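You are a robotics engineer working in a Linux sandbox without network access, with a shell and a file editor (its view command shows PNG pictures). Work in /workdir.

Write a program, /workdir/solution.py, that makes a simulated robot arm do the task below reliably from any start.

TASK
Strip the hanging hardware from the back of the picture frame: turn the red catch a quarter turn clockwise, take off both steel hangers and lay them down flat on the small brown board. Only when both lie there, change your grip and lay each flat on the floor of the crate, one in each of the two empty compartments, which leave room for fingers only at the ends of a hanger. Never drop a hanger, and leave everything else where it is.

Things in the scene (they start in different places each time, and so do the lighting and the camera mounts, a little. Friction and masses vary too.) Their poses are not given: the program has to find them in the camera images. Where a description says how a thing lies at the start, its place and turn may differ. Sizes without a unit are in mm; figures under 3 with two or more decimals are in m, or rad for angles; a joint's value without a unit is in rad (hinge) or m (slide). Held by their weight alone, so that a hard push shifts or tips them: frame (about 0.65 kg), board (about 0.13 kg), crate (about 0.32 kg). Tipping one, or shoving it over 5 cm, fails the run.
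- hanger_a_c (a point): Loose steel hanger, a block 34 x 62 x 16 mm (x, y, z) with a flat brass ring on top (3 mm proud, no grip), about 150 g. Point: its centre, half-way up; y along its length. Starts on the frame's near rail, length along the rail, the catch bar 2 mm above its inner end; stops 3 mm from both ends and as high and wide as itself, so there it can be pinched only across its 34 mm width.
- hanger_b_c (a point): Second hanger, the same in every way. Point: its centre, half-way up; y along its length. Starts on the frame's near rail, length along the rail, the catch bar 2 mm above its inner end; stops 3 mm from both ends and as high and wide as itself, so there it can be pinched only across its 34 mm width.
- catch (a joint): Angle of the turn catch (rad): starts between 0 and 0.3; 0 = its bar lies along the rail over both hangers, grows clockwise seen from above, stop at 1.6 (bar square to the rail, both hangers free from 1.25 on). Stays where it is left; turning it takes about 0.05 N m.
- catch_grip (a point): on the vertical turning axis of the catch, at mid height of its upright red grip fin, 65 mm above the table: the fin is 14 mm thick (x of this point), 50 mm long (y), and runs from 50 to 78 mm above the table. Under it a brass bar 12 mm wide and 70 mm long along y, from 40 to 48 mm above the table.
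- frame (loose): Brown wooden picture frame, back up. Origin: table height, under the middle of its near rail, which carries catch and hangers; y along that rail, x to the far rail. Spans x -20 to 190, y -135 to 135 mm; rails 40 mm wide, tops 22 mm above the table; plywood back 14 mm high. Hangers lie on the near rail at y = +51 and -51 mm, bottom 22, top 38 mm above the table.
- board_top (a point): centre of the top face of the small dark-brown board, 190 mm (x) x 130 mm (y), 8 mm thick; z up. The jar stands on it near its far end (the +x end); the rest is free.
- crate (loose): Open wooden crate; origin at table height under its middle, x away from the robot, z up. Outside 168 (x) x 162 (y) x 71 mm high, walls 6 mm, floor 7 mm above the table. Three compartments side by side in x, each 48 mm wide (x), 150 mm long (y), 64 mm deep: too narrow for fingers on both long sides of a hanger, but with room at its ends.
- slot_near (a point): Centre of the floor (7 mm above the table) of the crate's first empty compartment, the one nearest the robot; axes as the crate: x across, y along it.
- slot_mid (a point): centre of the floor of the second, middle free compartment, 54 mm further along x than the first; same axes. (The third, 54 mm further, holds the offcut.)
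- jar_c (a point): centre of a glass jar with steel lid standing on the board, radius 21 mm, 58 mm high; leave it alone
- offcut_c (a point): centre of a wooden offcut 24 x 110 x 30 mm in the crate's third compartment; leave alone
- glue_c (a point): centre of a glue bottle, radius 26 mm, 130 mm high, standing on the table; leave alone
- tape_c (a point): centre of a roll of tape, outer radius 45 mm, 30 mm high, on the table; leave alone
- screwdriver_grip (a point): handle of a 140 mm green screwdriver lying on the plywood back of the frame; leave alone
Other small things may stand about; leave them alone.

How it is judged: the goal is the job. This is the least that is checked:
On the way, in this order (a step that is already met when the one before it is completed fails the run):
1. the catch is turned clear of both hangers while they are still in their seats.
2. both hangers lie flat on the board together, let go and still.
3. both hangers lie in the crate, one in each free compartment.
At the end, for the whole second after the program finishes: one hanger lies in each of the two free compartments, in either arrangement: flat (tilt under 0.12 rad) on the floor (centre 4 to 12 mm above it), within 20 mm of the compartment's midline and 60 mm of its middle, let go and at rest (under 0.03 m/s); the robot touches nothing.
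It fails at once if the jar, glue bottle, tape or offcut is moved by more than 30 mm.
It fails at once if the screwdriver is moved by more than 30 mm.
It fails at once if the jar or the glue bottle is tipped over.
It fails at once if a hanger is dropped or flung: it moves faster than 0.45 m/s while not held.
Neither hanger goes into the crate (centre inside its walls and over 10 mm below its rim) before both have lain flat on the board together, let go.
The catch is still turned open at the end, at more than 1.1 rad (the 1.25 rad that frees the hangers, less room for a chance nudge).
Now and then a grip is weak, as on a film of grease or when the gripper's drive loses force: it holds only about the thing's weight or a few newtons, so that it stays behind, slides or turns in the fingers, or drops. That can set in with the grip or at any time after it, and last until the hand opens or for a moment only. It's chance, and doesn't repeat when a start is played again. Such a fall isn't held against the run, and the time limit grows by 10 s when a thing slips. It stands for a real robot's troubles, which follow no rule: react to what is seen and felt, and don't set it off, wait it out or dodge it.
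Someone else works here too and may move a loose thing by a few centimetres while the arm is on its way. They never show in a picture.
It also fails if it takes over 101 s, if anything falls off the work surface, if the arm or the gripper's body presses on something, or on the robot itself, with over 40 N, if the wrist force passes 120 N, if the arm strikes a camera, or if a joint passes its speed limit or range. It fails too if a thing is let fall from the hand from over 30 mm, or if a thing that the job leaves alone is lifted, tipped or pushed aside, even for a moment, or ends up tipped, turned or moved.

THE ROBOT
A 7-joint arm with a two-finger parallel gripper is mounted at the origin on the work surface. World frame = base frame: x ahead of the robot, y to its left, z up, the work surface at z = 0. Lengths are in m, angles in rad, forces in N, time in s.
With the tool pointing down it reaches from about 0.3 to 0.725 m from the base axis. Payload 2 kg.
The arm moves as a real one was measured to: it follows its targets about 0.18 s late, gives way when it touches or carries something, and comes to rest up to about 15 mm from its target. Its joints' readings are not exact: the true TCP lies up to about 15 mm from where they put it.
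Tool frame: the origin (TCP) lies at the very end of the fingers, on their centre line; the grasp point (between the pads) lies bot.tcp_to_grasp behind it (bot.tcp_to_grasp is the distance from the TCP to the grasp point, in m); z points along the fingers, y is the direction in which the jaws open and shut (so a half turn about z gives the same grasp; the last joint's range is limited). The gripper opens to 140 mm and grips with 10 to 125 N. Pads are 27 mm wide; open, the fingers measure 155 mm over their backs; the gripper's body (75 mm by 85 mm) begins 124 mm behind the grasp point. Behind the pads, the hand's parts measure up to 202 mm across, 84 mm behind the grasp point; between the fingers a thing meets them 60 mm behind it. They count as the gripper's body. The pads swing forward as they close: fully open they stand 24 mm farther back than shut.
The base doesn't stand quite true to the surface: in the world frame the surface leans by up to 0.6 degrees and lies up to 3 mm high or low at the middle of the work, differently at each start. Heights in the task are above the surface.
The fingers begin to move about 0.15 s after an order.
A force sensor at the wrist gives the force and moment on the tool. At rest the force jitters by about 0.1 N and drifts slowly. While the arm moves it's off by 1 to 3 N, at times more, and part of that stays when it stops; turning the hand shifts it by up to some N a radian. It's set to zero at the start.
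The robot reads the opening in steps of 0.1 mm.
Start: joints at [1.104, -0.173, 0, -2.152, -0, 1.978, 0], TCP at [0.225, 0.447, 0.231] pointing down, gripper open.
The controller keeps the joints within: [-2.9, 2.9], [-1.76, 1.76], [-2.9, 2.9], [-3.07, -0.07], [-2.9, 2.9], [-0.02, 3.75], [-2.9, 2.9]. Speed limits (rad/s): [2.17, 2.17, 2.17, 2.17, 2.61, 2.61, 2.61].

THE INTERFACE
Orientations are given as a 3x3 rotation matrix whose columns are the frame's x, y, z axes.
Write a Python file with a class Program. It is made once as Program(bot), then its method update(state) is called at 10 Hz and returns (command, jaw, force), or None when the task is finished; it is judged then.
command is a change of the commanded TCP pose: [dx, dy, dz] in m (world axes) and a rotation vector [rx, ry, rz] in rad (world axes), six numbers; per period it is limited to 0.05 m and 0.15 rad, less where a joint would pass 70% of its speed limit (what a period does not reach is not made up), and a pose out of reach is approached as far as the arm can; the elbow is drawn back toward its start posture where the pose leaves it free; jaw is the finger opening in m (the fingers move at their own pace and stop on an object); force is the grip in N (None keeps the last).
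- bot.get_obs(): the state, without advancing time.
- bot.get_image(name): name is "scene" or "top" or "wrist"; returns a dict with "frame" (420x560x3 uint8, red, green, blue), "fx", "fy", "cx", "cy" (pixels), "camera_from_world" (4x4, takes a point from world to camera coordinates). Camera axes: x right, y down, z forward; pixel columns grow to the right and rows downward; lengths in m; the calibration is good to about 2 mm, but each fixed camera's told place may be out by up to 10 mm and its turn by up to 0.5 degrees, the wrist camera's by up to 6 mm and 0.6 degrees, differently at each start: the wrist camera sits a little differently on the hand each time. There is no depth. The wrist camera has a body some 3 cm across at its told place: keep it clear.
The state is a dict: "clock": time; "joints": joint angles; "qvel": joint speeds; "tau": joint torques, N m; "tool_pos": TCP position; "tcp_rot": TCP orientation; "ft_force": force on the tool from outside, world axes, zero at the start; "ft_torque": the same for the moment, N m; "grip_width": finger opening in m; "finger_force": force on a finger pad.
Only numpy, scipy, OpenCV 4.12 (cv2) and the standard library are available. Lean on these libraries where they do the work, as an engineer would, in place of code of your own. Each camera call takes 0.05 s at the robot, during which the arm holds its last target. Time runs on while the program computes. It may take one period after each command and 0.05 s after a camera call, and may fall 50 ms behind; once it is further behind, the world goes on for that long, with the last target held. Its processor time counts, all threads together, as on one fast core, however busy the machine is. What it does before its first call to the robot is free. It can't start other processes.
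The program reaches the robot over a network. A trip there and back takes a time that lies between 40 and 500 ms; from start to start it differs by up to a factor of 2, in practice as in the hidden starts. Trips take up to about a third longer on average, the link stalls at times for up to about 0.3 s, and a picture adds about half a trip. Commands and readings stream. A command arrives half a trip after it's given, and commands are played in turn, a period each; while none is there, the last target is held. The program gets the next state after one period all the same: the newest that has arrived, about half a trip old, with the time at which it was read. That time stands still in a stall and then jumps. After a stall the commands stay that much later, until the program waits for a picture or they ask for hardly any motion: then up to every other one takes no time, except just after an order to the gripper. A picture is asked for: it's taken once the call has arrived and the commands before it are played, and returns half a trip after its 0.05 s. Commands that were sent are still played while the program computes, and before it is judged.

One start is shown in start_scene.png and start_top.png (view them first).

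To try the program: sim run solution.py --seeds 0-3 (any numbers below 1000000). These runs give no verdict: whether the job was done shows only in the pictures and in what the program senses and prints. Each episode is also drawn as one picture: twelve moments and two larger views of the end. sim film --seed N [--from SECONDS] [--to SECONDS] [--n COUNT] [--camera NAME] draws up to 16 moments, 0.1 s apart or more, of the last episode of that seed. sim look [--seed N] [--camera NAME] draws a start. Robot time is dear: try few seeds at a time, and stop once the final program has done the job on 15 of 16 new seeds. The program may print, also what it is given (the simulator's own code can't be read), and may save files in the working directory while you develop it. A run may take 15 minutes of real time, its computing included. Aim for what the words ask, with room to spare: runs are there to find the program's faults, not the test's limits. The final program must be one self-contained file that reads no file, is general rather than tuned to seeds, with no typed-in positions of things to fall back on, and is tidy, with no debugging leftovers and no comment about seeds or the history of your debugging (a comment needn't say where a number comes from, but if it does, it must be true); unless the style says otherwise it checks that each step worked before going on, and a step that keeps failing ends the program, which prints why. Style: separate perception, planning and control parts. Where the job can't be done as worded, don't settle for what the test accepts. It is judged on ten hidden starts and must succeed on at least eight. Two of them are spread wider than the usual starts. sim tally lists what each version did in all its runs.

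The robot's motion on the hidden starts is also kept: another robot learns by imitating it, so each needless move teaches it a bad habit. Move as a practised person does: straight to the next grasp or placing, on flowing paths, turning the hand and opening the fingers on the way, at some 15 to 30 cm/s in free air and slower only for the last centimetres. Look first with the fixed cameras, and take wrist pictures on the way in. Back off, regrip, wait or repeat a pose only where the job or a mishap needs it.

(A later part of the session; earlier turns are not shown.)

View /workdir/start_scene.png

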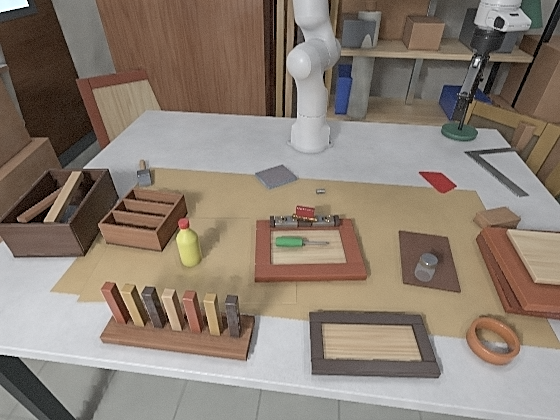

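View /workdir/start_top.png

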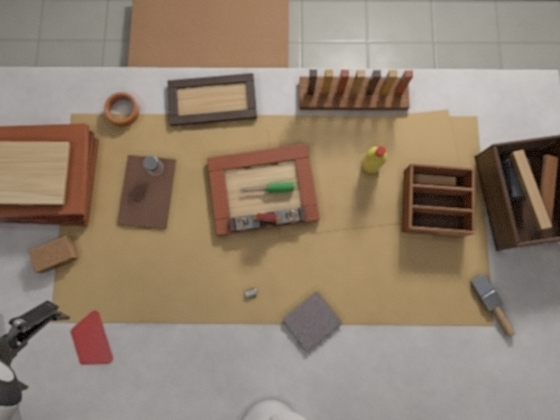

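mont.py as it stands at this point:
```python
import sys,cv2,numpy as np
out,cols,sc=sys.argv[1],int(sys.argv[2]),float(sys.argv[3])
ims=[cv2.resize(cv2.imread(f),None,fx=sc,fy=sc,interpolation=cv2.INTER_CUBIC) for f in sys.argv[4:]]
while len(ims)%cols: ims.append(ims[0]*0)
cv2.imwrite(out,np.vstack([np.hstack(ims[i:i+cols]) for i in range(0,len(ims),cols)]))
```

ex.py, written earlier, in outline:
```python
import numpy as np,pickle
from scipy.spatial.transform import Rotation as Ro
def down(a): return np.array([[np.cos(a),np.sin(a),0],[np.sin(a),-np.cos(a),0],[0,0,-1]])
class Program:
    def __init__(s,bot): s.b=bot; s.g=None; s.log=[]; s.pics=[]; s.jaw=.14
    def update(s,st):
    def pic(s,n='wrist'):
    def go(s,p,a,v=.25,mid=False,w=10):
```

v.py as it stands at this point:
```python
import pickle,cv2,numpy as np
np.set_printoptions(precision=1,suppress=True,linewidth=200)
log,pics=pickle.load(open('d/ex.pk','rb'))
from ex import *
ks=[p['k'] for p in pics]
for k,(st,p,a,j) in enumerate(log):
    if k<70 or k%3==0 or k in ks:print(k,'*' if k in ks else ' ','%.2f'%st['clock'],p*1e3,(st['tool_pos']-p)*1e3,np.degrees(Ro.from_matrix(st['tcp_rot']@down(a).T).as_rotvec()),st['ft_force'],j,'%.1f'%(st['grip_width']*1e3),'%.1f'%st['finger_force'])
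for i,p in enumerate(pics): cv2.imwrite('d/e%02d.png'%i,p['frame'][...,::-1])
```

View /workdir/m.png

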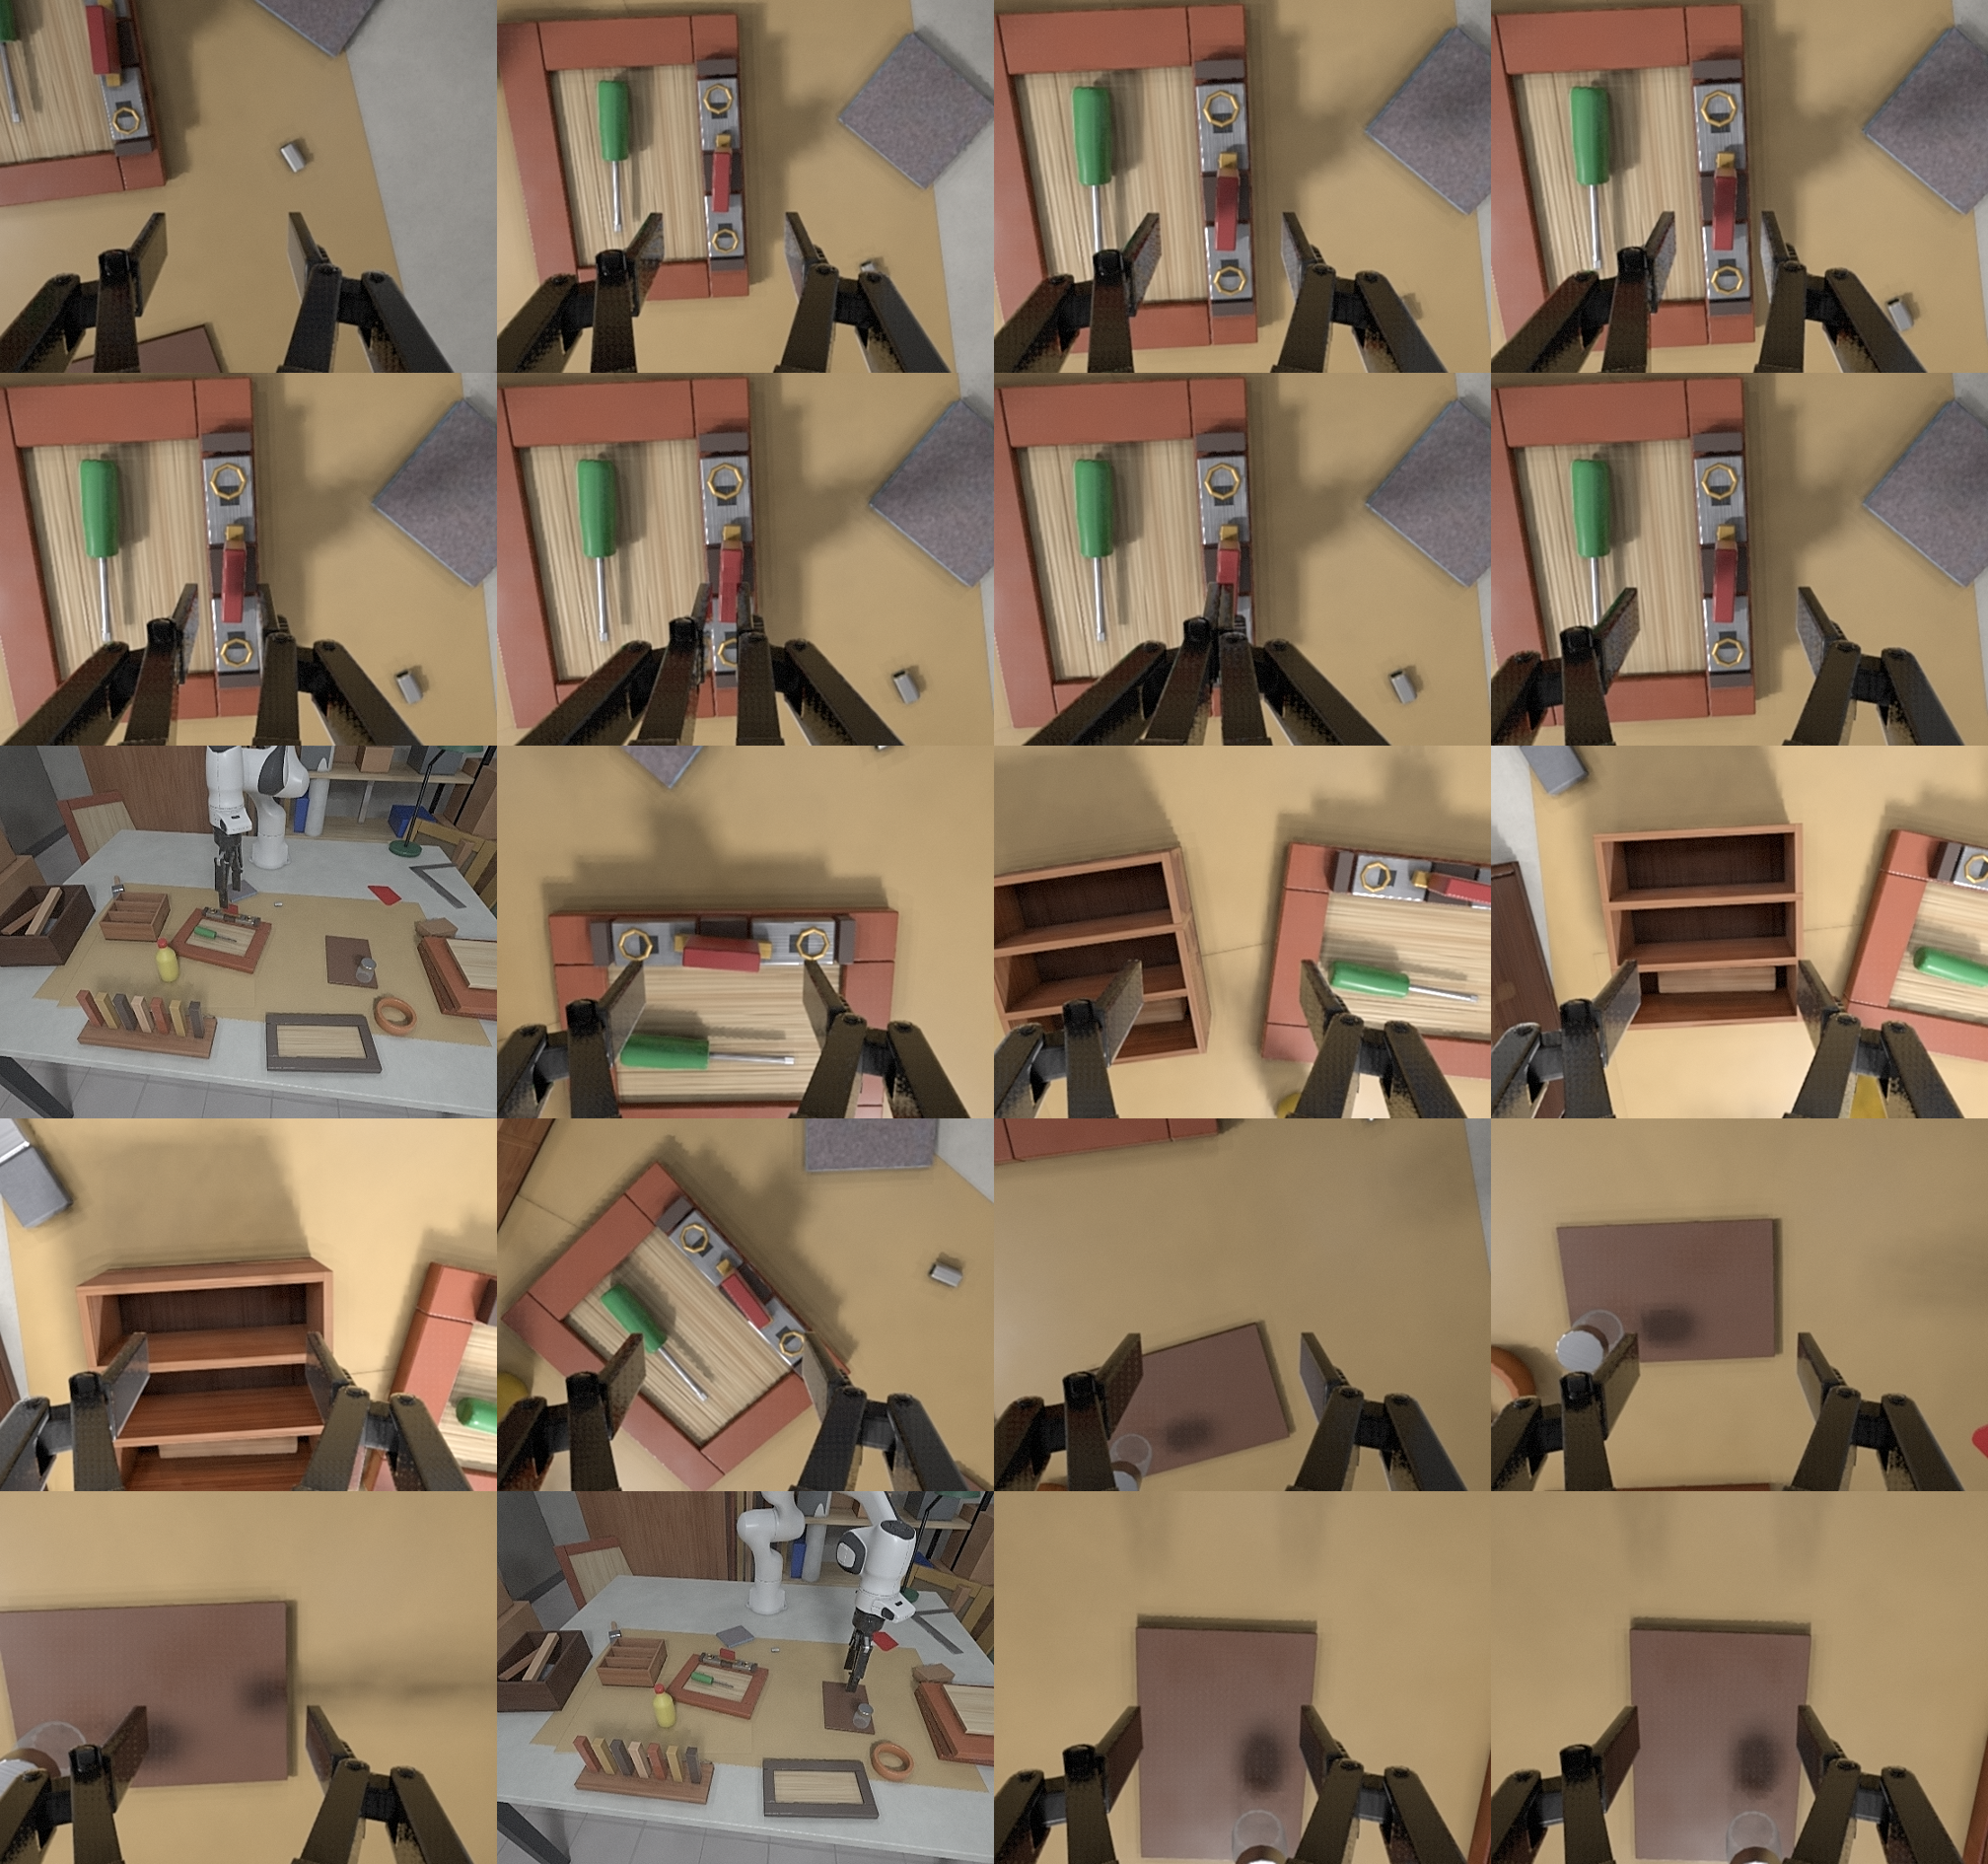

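```bash
cd /workdir; python3 mont.py m.png 2 1.75 d/e02.png d/e09.png d/e11.png d/e12.png; python3 - <<'E'
import cv2,numpy as np
a=cv2.imread('d/e02.png')[40:400,150:400];b=cv2.imread('d/e09.png')[160:300,80:420]
a=cv2.resize(a,None,fx=4,fy=4,interpolation=cv2.INTER_CUBIC);b=cv2.resize(b,(1000,412),interpolation=cv2.INTER_CUBIC)
cv2.imwrite('m2.png',np.vstack([a,b]))
E
```

View /workdir/m.png

View /workdir/m2.png

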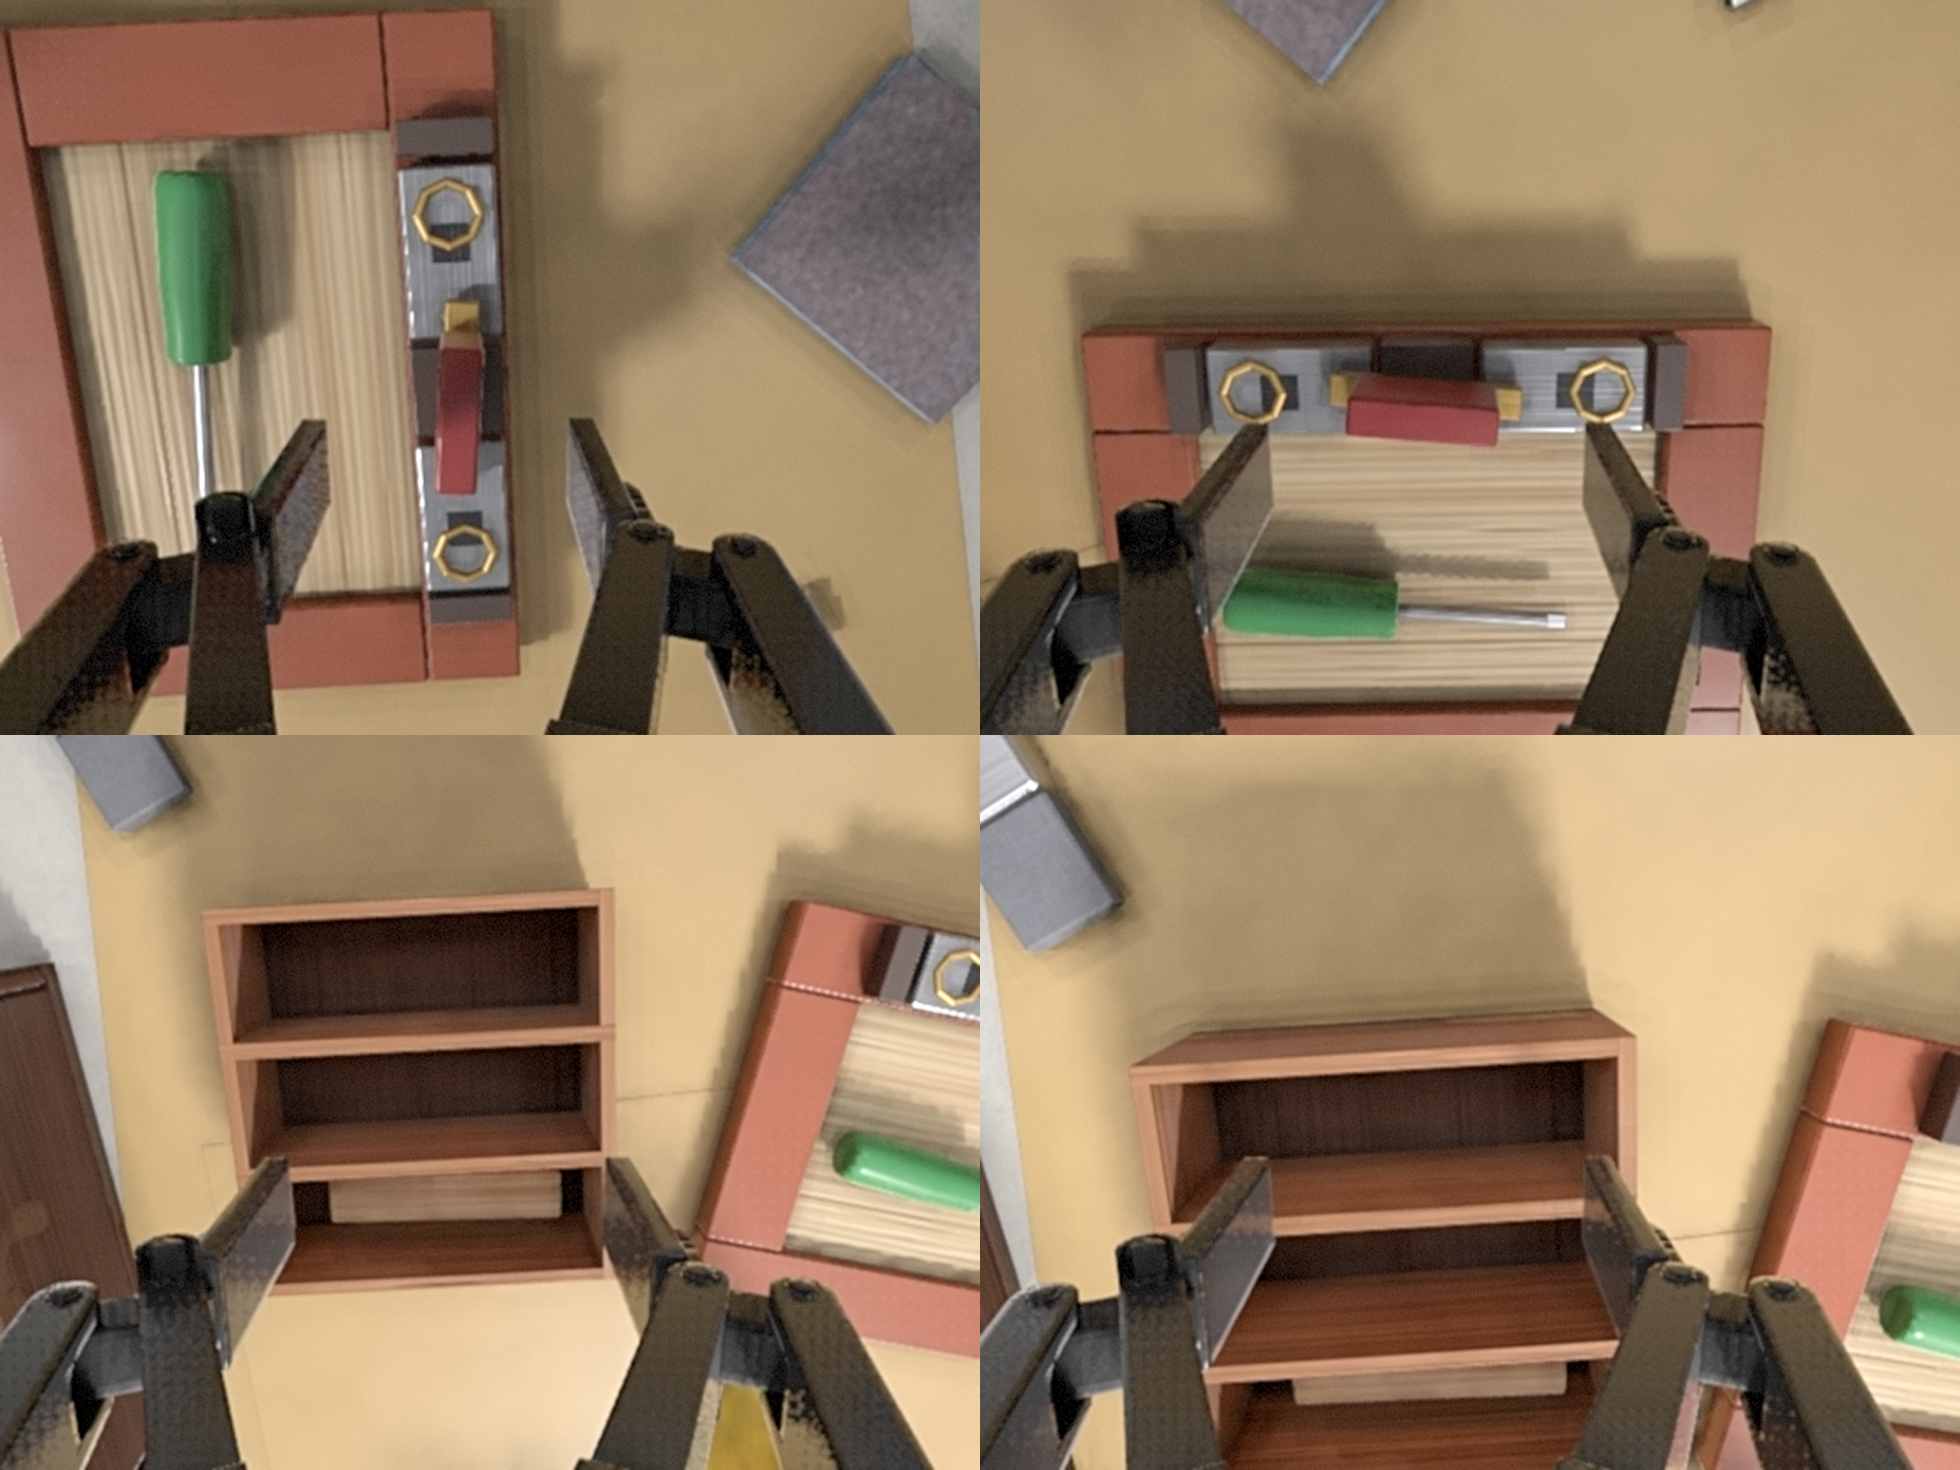

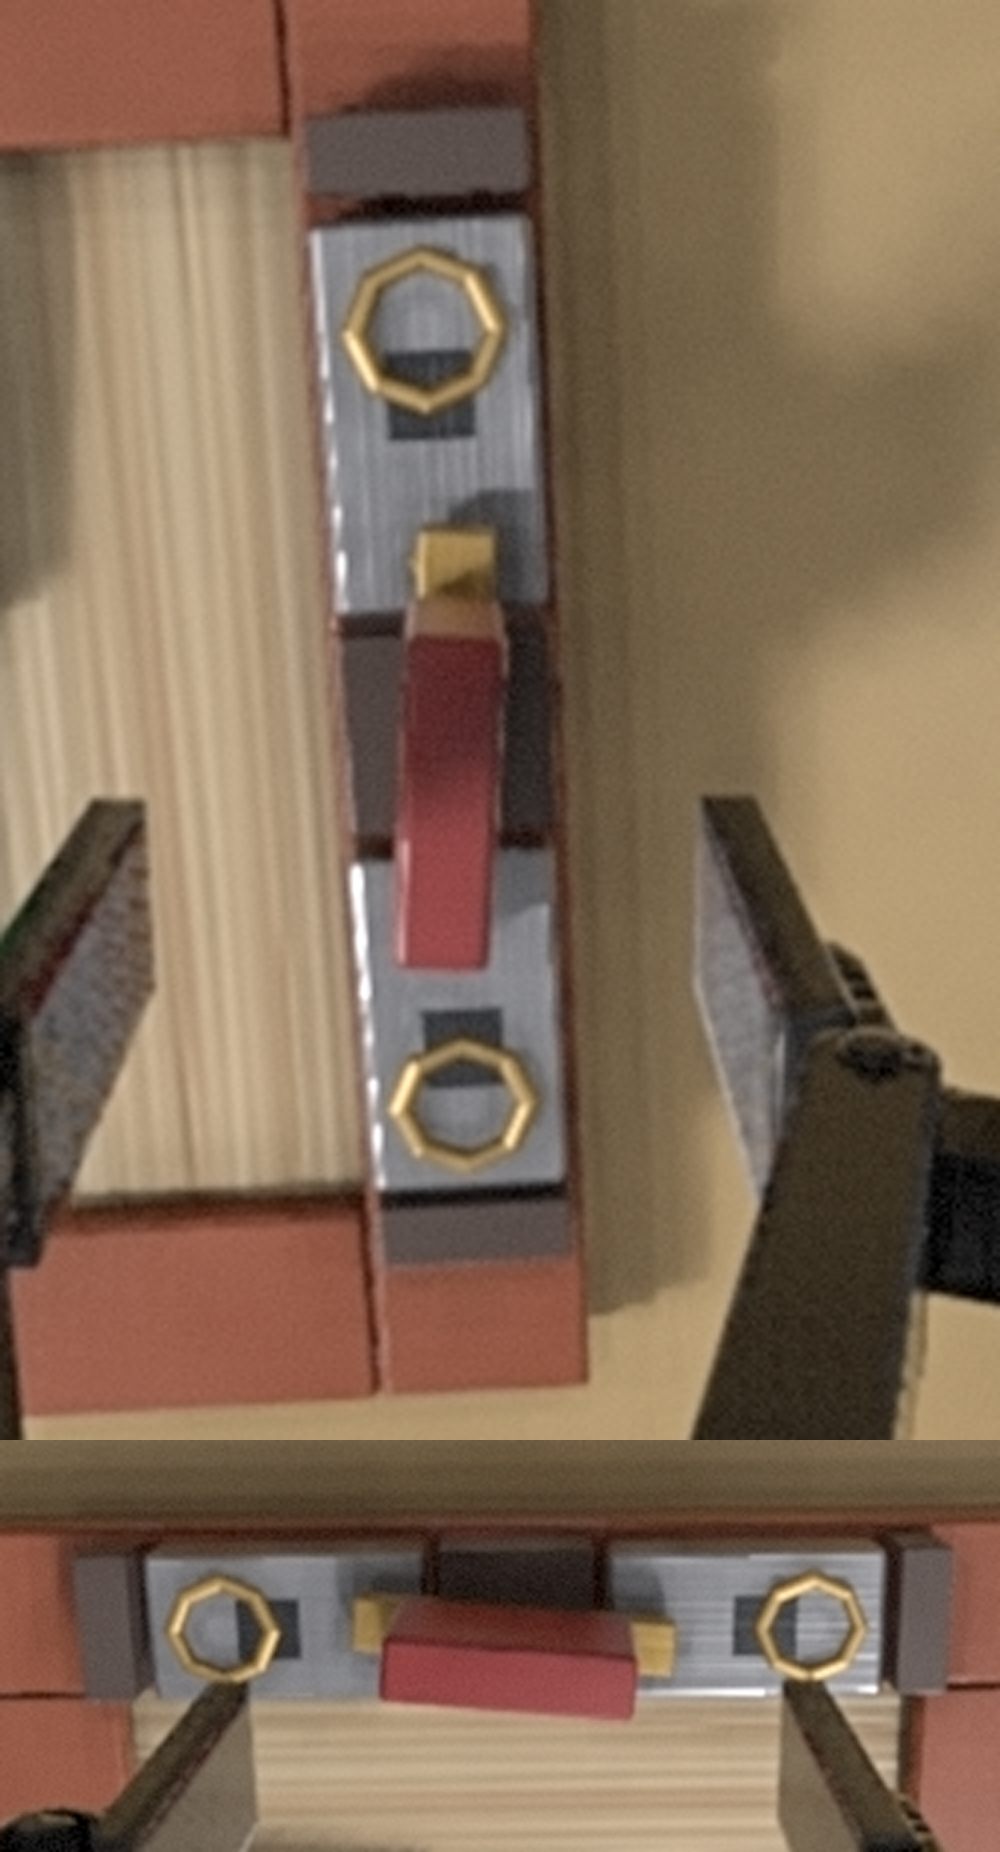

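```bash
cd /workdir; cat > kin.py <<'E'
import numpy as np
from scipy.spatial.transform import Rotation as Ro
DH=[(0,.333,0),(0,0,-1),(0,.316,1),(.0825,0,1),(-.0825,.384,-1),(0,0,1),(.088,0,1)]
def chain(q):
    T=np.eye(4);o=[]
    for (a,d,al),t in zip(DH,q):
        ca,sa=np.cos(al*np.pi/2),np.sin(al*np.pi/2);c,s=np.cos(t),np.sin(t)
        T=T@np.array([[c,-s,0,a],[s*ca,c*ca,-sa,-d*sa],[s*sa,c*sa,ca,d*ca],[0,0,0,1]]);o.append(T)
    return o
def jac(q,p):
    return np.array([np.r_[np.cross(T[:3,2],p-T[:3,3]),T[:3,2]] for T in chain(q)]).T
E
cat > v.py <<'E'
import pickle,cv2,numpy as np
from kin import *
from ex import down
np.set_printoptions(precision=4,suppress=True,linewidth=200)
log,pics=pickle.load(open('d/ex.pk','rb'))
for k in (0,40,150,250):
    st=log[k][0];T=np.eye(4);T[:3,:3]=st['tcp_rot'];T[:3,3]=st['tool_pos'];X=np.linalg.inv(chain(st['joints'])[-1])@T;print(X[:3].ravel(),st['joints'])
q=log[0][0]['joints'].copy();q0=q.copy();Q=[]
for st,p,a,j in log:
    for it in range(5):
        T=chain(q)[-1]@X;J=jac(q,T[:3,3]);e=np.r_[p-T[:3,3],Ro.from_matrix(down(a)@T[:3,:3].T).as_rotvec()]
        Ji=np.linalg.pinv(J);q=q+Ji@e+(np.eye(7)-Ji@J)@((st['joints'] if 0 else q0)-q)*(0.1 if it==0 else 0)
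    Q.append(q)
Q=np.array(Q);M=np.array([l[0]['joints'] for l in log])
for k in (40,56,100,128,153,169,213,229,256,283,309):
    st,p,a,j=log[k];J=jac(M[k],st['tool_pos']);e=np.r_[p-st['tool_pos'],Ro.from_matrix(down(a)@st['tcp_rot'].T).as_rotvec()]
    print(k,np.linalg.pinv(J)@e*1e3,(Q[k]-M[k])*1e3)
img=np.full((1750,1900,3),255,np.uint8)
for j in range(7):
    y0=125+250*j;cv2.line(img,(0,y0),(1900,y0),(200,200,200))
    E=[]
    for k,(st,p,a,_) in enumerate(log):
        J=jac(M[k],st['tool_pos']);e=np.r_[p-st['tool_pos'],Ro.from_matrix(down(a)@st['tcp_rot'].T).as_rotvec()];E.append((np.linalg.pinv(J)@e)[j])
    V=np.array([l[0]['qvel'][j] for l in log])
    for v,c in((np.array(E)*4000,(0,0,255)),(V*1000,(255,0,0))):
        cv2.polylines(img,[np.c_[np.arange(len(v))*6,y0-np.clip(v,-120,120)].astype(np.int32)],False,c)
cv2.imwrite('m.png',img)
for p in pics[:2]+pics[10:12]:
    C=np.linalg.inv(p['camera_from_world']);st=pics[1]['after'];T=np.eye(4);T[:3,:3]=st['tcp_rot'];T[:3,3]=st['tool_pos'];K=np.linalg.inv(T)@np.linalg.inv(pics[1]['camera_from_world'])
    print((C@np.linalg.inv(K))[:3,3],p['before']['tool_pos'],p['after']['tool_pos'],p['before']['clock'],p['after']['clock'])
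print(K)
E
python3 v.py
```

View /workdir/m.png

```text
[ 1.      0.     -0.     -0.     -0.      1.     -0.     -0.      0.      0.      1.      0.3509] [ 1.104  -0.1742 -0.     -2.1508 -0.      1.9783  0.    ]
[ 1.      0.      0.      0.     -0.      1.     -0.     -0.     -0.      0.      1.      0.3509] [ 0.259  -0.2548 -0.4504 -2.3709 -0.1423  2.1356 -1.4453]
[ 1.     -0.      0.      0.      0.      1.     -0.     -0.     -0.      0.      1.      0.3509] [-0.5385  0.2488 -0.1466 -1.7942  0.0179  2.0533 -0.7035]
[ 1.     -0.     -0.      0.      0.      1.     -0.     -0.      0.      0.      1.      0.3509] [ 0.5247  0.2762 -0.0575 -2.0125  0.0051  2.2972  0.3451]
40 [  6.5504  20.8237 -10.9971  20.7721  19.4142   1.1676 -34.9461] [ 455.7075  -78.469  -430.9827   28.4571 -155.4989  -29.8519  100.3651]
56 [  1.5715  -6.5559  -5.8524 -10.6952  22.5682  13.3329 -37.1269] [ 609.843   -63.1793 -611.7584   -7.5213 -113.6302    2.5339   63.7432]
100 [  1.8244  -2.5883  -5.7142 -10.8748  23.7797  13.9318 -37.6554] [ 743.8582  -50.3106 -745.4386   -8.2763 -120.7737    5.2655   69.4314]
128 [  1.4682  -2.0298   0.1461 -10.4913  16.6934  13.4211  10.3744] [ 674.8042  -29.1926 -671.4426   -9.392   -99.1257    9.2686   96.2755]
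153 [-10.5379  22.7503   3.5609  36.1592  21.3069 -26.2947 -34.8853] [ 452.445    81.9099 -520.105    41.2377  201.7549  -44.0234 -150.26  ]
169 [ -6.139  -21.3732   2.1923 -28.6676   7.3369  15.6956 -30.0976] [ 540.6229   36.2568 -575.9032  -23.8229  201.7636   -1.133  -162.1132]
213 [  1.3145  19.8166   1.267   32.3039  -9.0995 -26.6175 -22.5079] [ 496.035    17.3278 -524.953    32.3805  116.4426  -26.1195 -107.2266]
229 [ -2.3541 -14.0423   3.13   -13.6463  -0.4534   8.3406 -16.9128] [ 294.8275  -13.7117 -306.8344  -13.5385  122.6484    8.1924 -100.1098]
256 [  1.1382 -11.025    2.8768  -0.1173  14.5348 -19.7084  13.5942] [ 258.9207    2.817  -267.619     1.0489  110.2844  -23.8256  -51.0696]
283 [  0.853   19.2556   1.1795  27.488    8.4048 -16.7032  11.8485] [ 271.1098   34.1643 -284.3083   29.0882  120.5583  -21.9248  -63.2687]
309 [  1.5203 -11.4093   0.093   -0.3093   3.4235 -19.3889  10.4288] [ 288.4091    2.6431 -300.7925    1.029   109.5526  -23.7628  -61.3493]
[0.4004 0.0329 0.1866] [0.3914 0.0623 0.1912] [0.407  0.0129 0.1828] 2.25 2.4833
[ 0.4531 -0.1     0.1698] [ 0.4531 -0.0998  0.1698] [ 0.4531 -0.1     0.1698] 4.275 4.5083
[ 0.4735 -0.2981  0.1503] [ 0.4715 -0.2637  0.1424] [ 0.4756 -0.3245  0.1563] 16.125 16.3417
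[ 0.4895 -0.3958  0.1696] [ 0.4895 -0.396   0.1697] [ 0.4898 -0.3956  0.1696] 17.7417 17.9667
[[ 0.0002  0.9695  0.2452 -0.0822]
 [-1.      0.      0.0008 -0.0123]
 [ 0.0007 -0.2452  0.9695 -0.2231]
 [ 0.      0.      0.      1.    ]]
```

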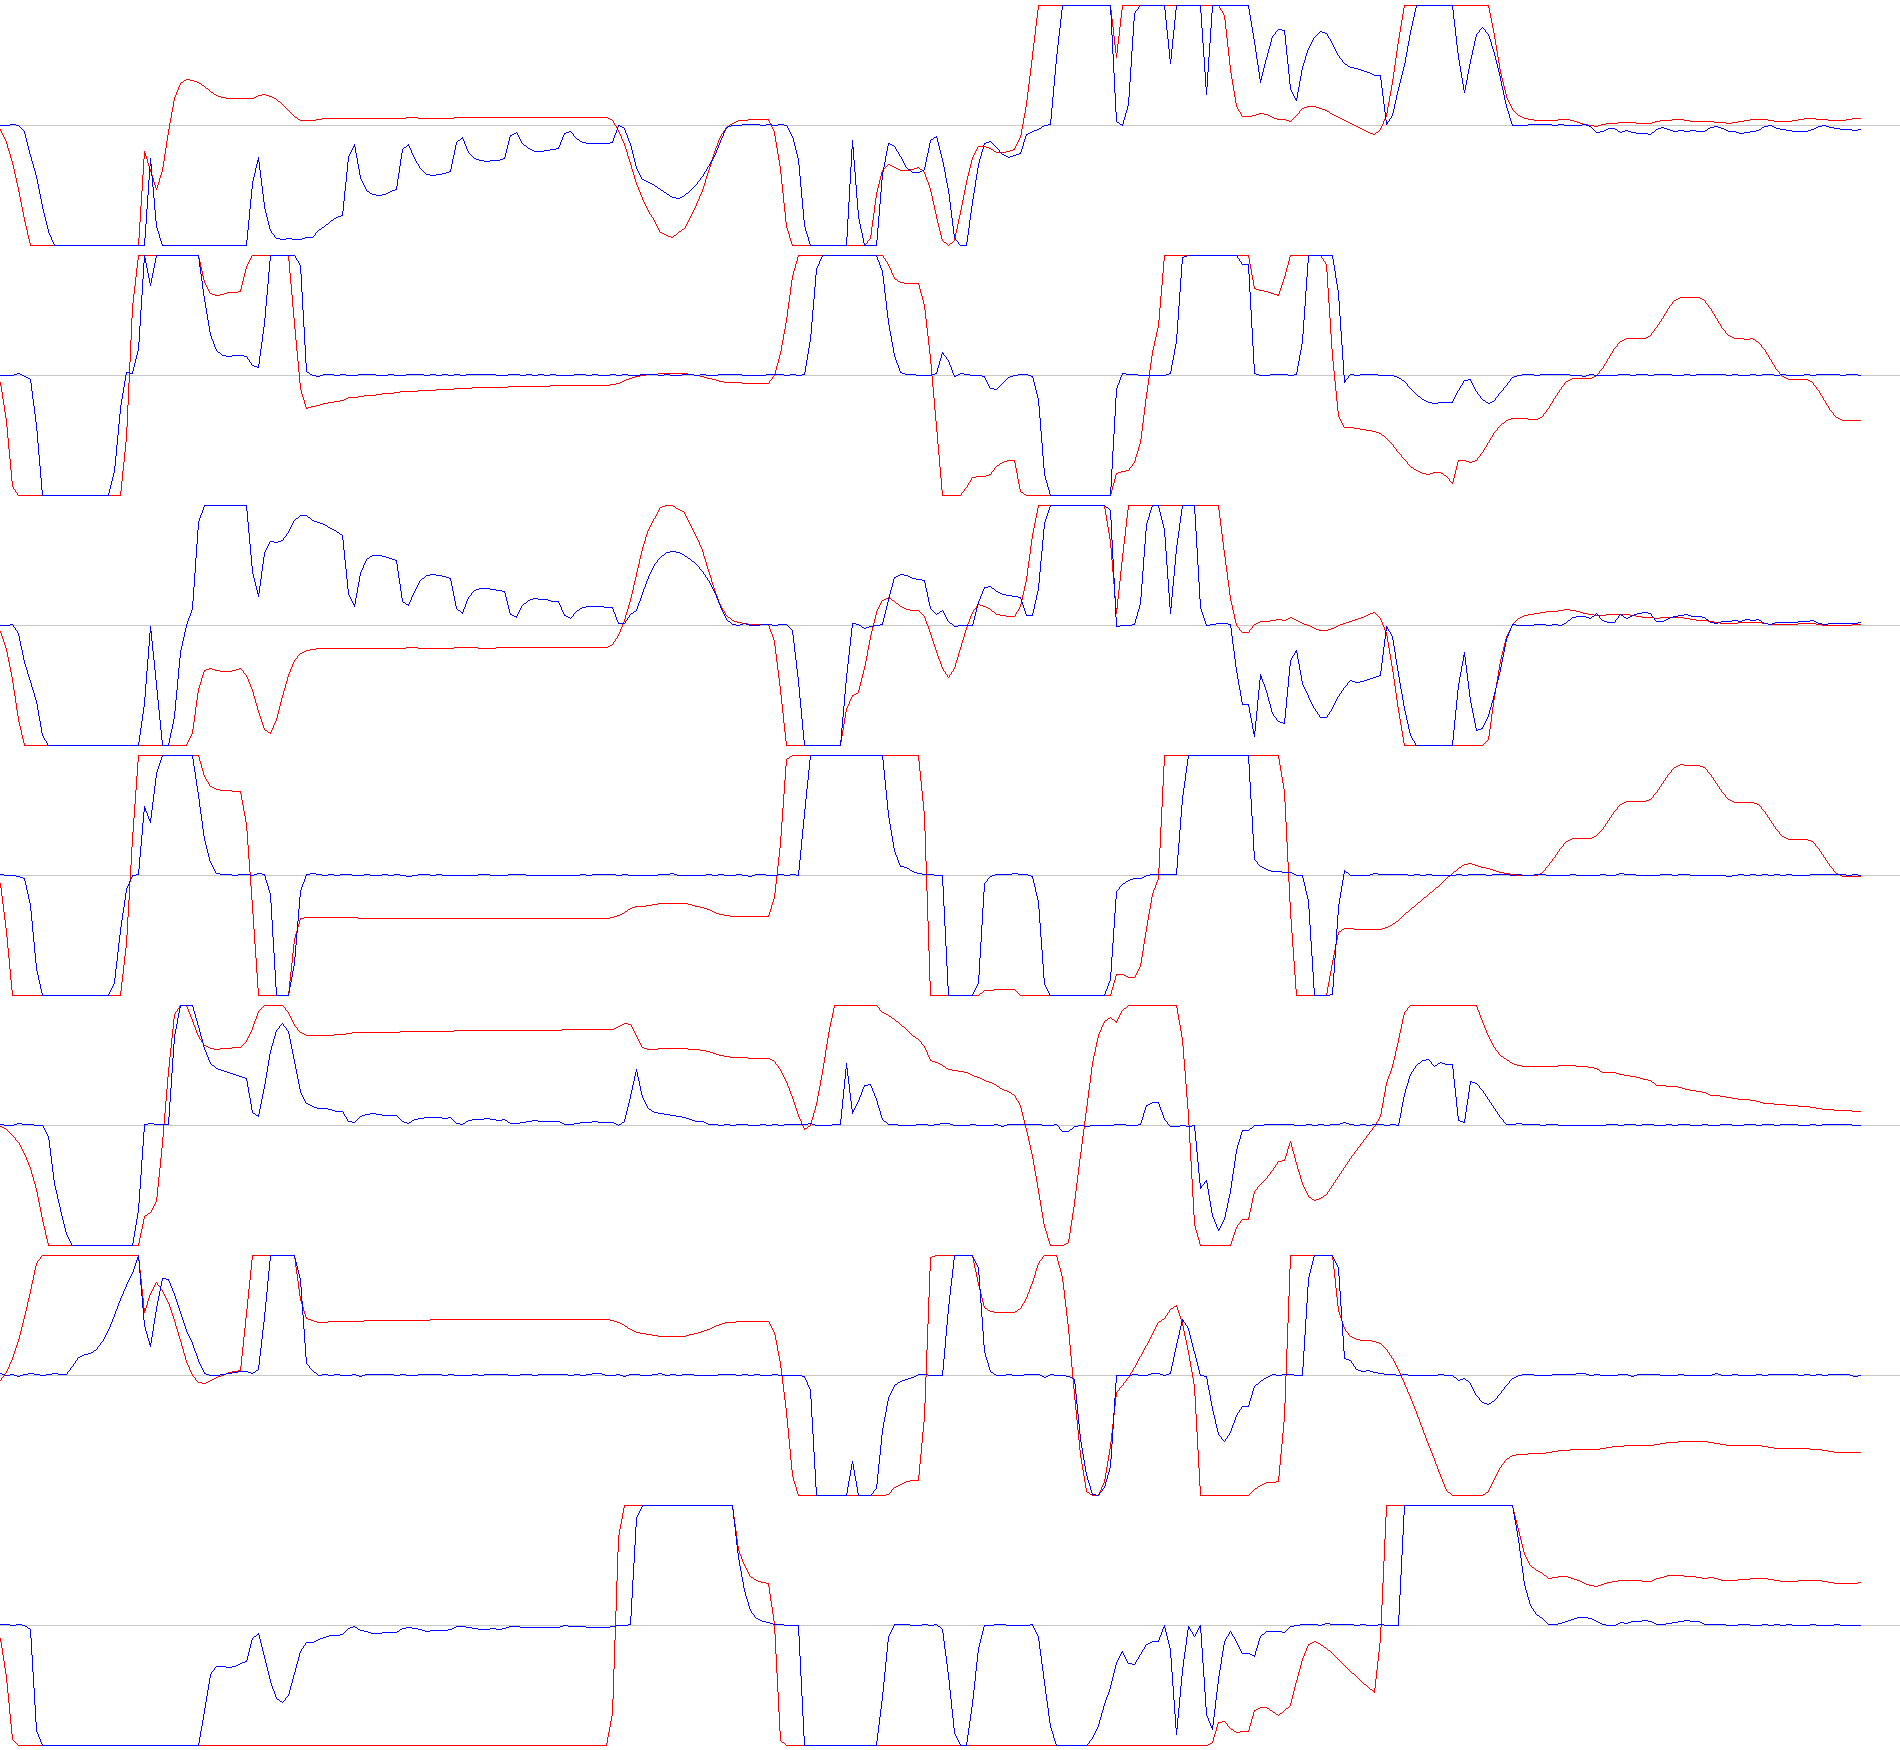

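```bash
cd /workdir; cat > idn.py <<'E'
import pickle,cv2,numpy as np
from kin import *
from ex import down
from scipy.optimize import least_squares
np.set_printoptions(precision=3,suppress=True,linewidth=200)
log,pics=pickle.load(open('d/ex.pk','rb'))
for k in range(255,310,5):
    st,p,a,j=log[k];print(st['tau'],st['joints'],(p-st['tool_pos'])*1e3)
X=np.eye(4);X[2,3]=.3509
M=np.array([l[0]['joints'] for l in log]);tm=np.array([l[0]['clock'] for l in log])
def ik(g):
  q=log[0][0]['joints'].copy();q0=q.copy();Q=[]
  for st,p,a,j in log:
    for it in range(3):
        T=chain(q)[-1]@X;J=jac(q,T[:3,3]);e=np.r_[p-T[:3,3],Ro.from_matrix(down(a)@T[:3,:3].T).as_rotvec()]
        Ji=np.linalg.pinv(J);q=q+Ji@e+(np.eye(7)-Ji@J)@(q0-q)*(g if it==0 else 0)
    Q.append(q)
  return np.array(Q)
for g in (0,.01,.02,.03,.05):
    Q=ik(g);print(g,(Q-M)[[20,40,56,75,100,128,153,169,213,229,256,309],2])
E
python3 idn.py
```

```text
[  0.426 -39.49   -0.275  22.166   1.381   2.053   0.562] [ 0.529  0.274 -0.061 -2.012  0.005  2.295  0.446] [-6.243  3.185  4.686]
[ -0.154 -39.329   0.608  22.171   1.271   1.996   0.529] [ 0.529  0.274 -0.061 -2.013  0.005  2.295  0.449] [-4.755  4.685  3.214]
[ -0.742 -38.713   0.568  22.366   1.095   2.162   0.515] [ 0.529  0.274 -0.058 -2.013  0.005  2.295  0.452] [-3.353  3.474  2.724]
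[ -0.716 -38.5     0.662  22.439   1.019   2.136   0.549] [ 0.523  0.274 -0.051 -2.013  0.005  2.295  0.454] [-1.128  4.636  0.933]
[ -0.791 -37.977   0.685  22.54    0.964   2.234   0.513] [ 0.519  0.274 -0.046 -2.012  0.005  2.295  0.455] [-0.317  3.941  0.667]
[ -0.737 -37.567   0.849  22.718   0.807   2.222   0.546] [ 0.514  0.274 -0.04  -2.013  0.005  2.295  0.456] [ 1.885  5.167 -1.128]
[ -0.755 -37.226   0.848  22.875   0.784   2.26    0.553] [ 0.509  0.274 -0.035 -2.013  0.005  2.295  0.458] [ 1.827  3.784 -0.585]
[ -0.772 -37.853   0.793  22.673   0.622   2.198   0.478] [ 0.507  0.274 -0.033 -2.013  0.005  2.295  0.458] [0.215 2.553 0.91 ]
[ -0.762 -37.949   0.862  22.576   0.671   2.174   0.551] [ 0.503  0.274 -0.03  -2.013  0.005  2.295  0.458] [-0.862  1.723  1.927]
[ -0.701 -38.745   0.922  22.394   0.609   2.072   0.545] [ 0.501  0.274 -0.028 -2.012  0.005  2.295  0.458] [-2.1    1.173  2.923]
[ -0.801 -38.825   0.893  22.4     0.649   2.087   0.479] [ 0.499  0.274 -0.027 -2.013  0.005  2.295  0.458] [-3.61  -0.233  4.416]
0 [-0.26  -0.467 -0.756 -0.883 -0.96  -0.85  -0.83  -0.886 -0.849 -0.676 -0.714 -0.749]
0.01 [-0.261 -0.462 -0.734 -0.842 -0.894 -0.774 -0.718 -0.733 -0.591 -0.413 -0.373 -0.362]
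0.02 [-0.262 -0.458 -0.714 -0.806 -0.845 -0.729 -0.653 -0.659 -0.545 -0.365 -0.316 -0.317]
0.03 [-0.262 -0.454 -0.696 -0.776 -0.81  -0.703 -0.614 -0.622 -0.541 -0.351 -0.297 -0.307]
0.05 [-0.263 -0.446 -0.665 -0.733 -0.771 -0.681 -0.568 -0.59  -0.543 -0.335 -0.28  -0.302]
```

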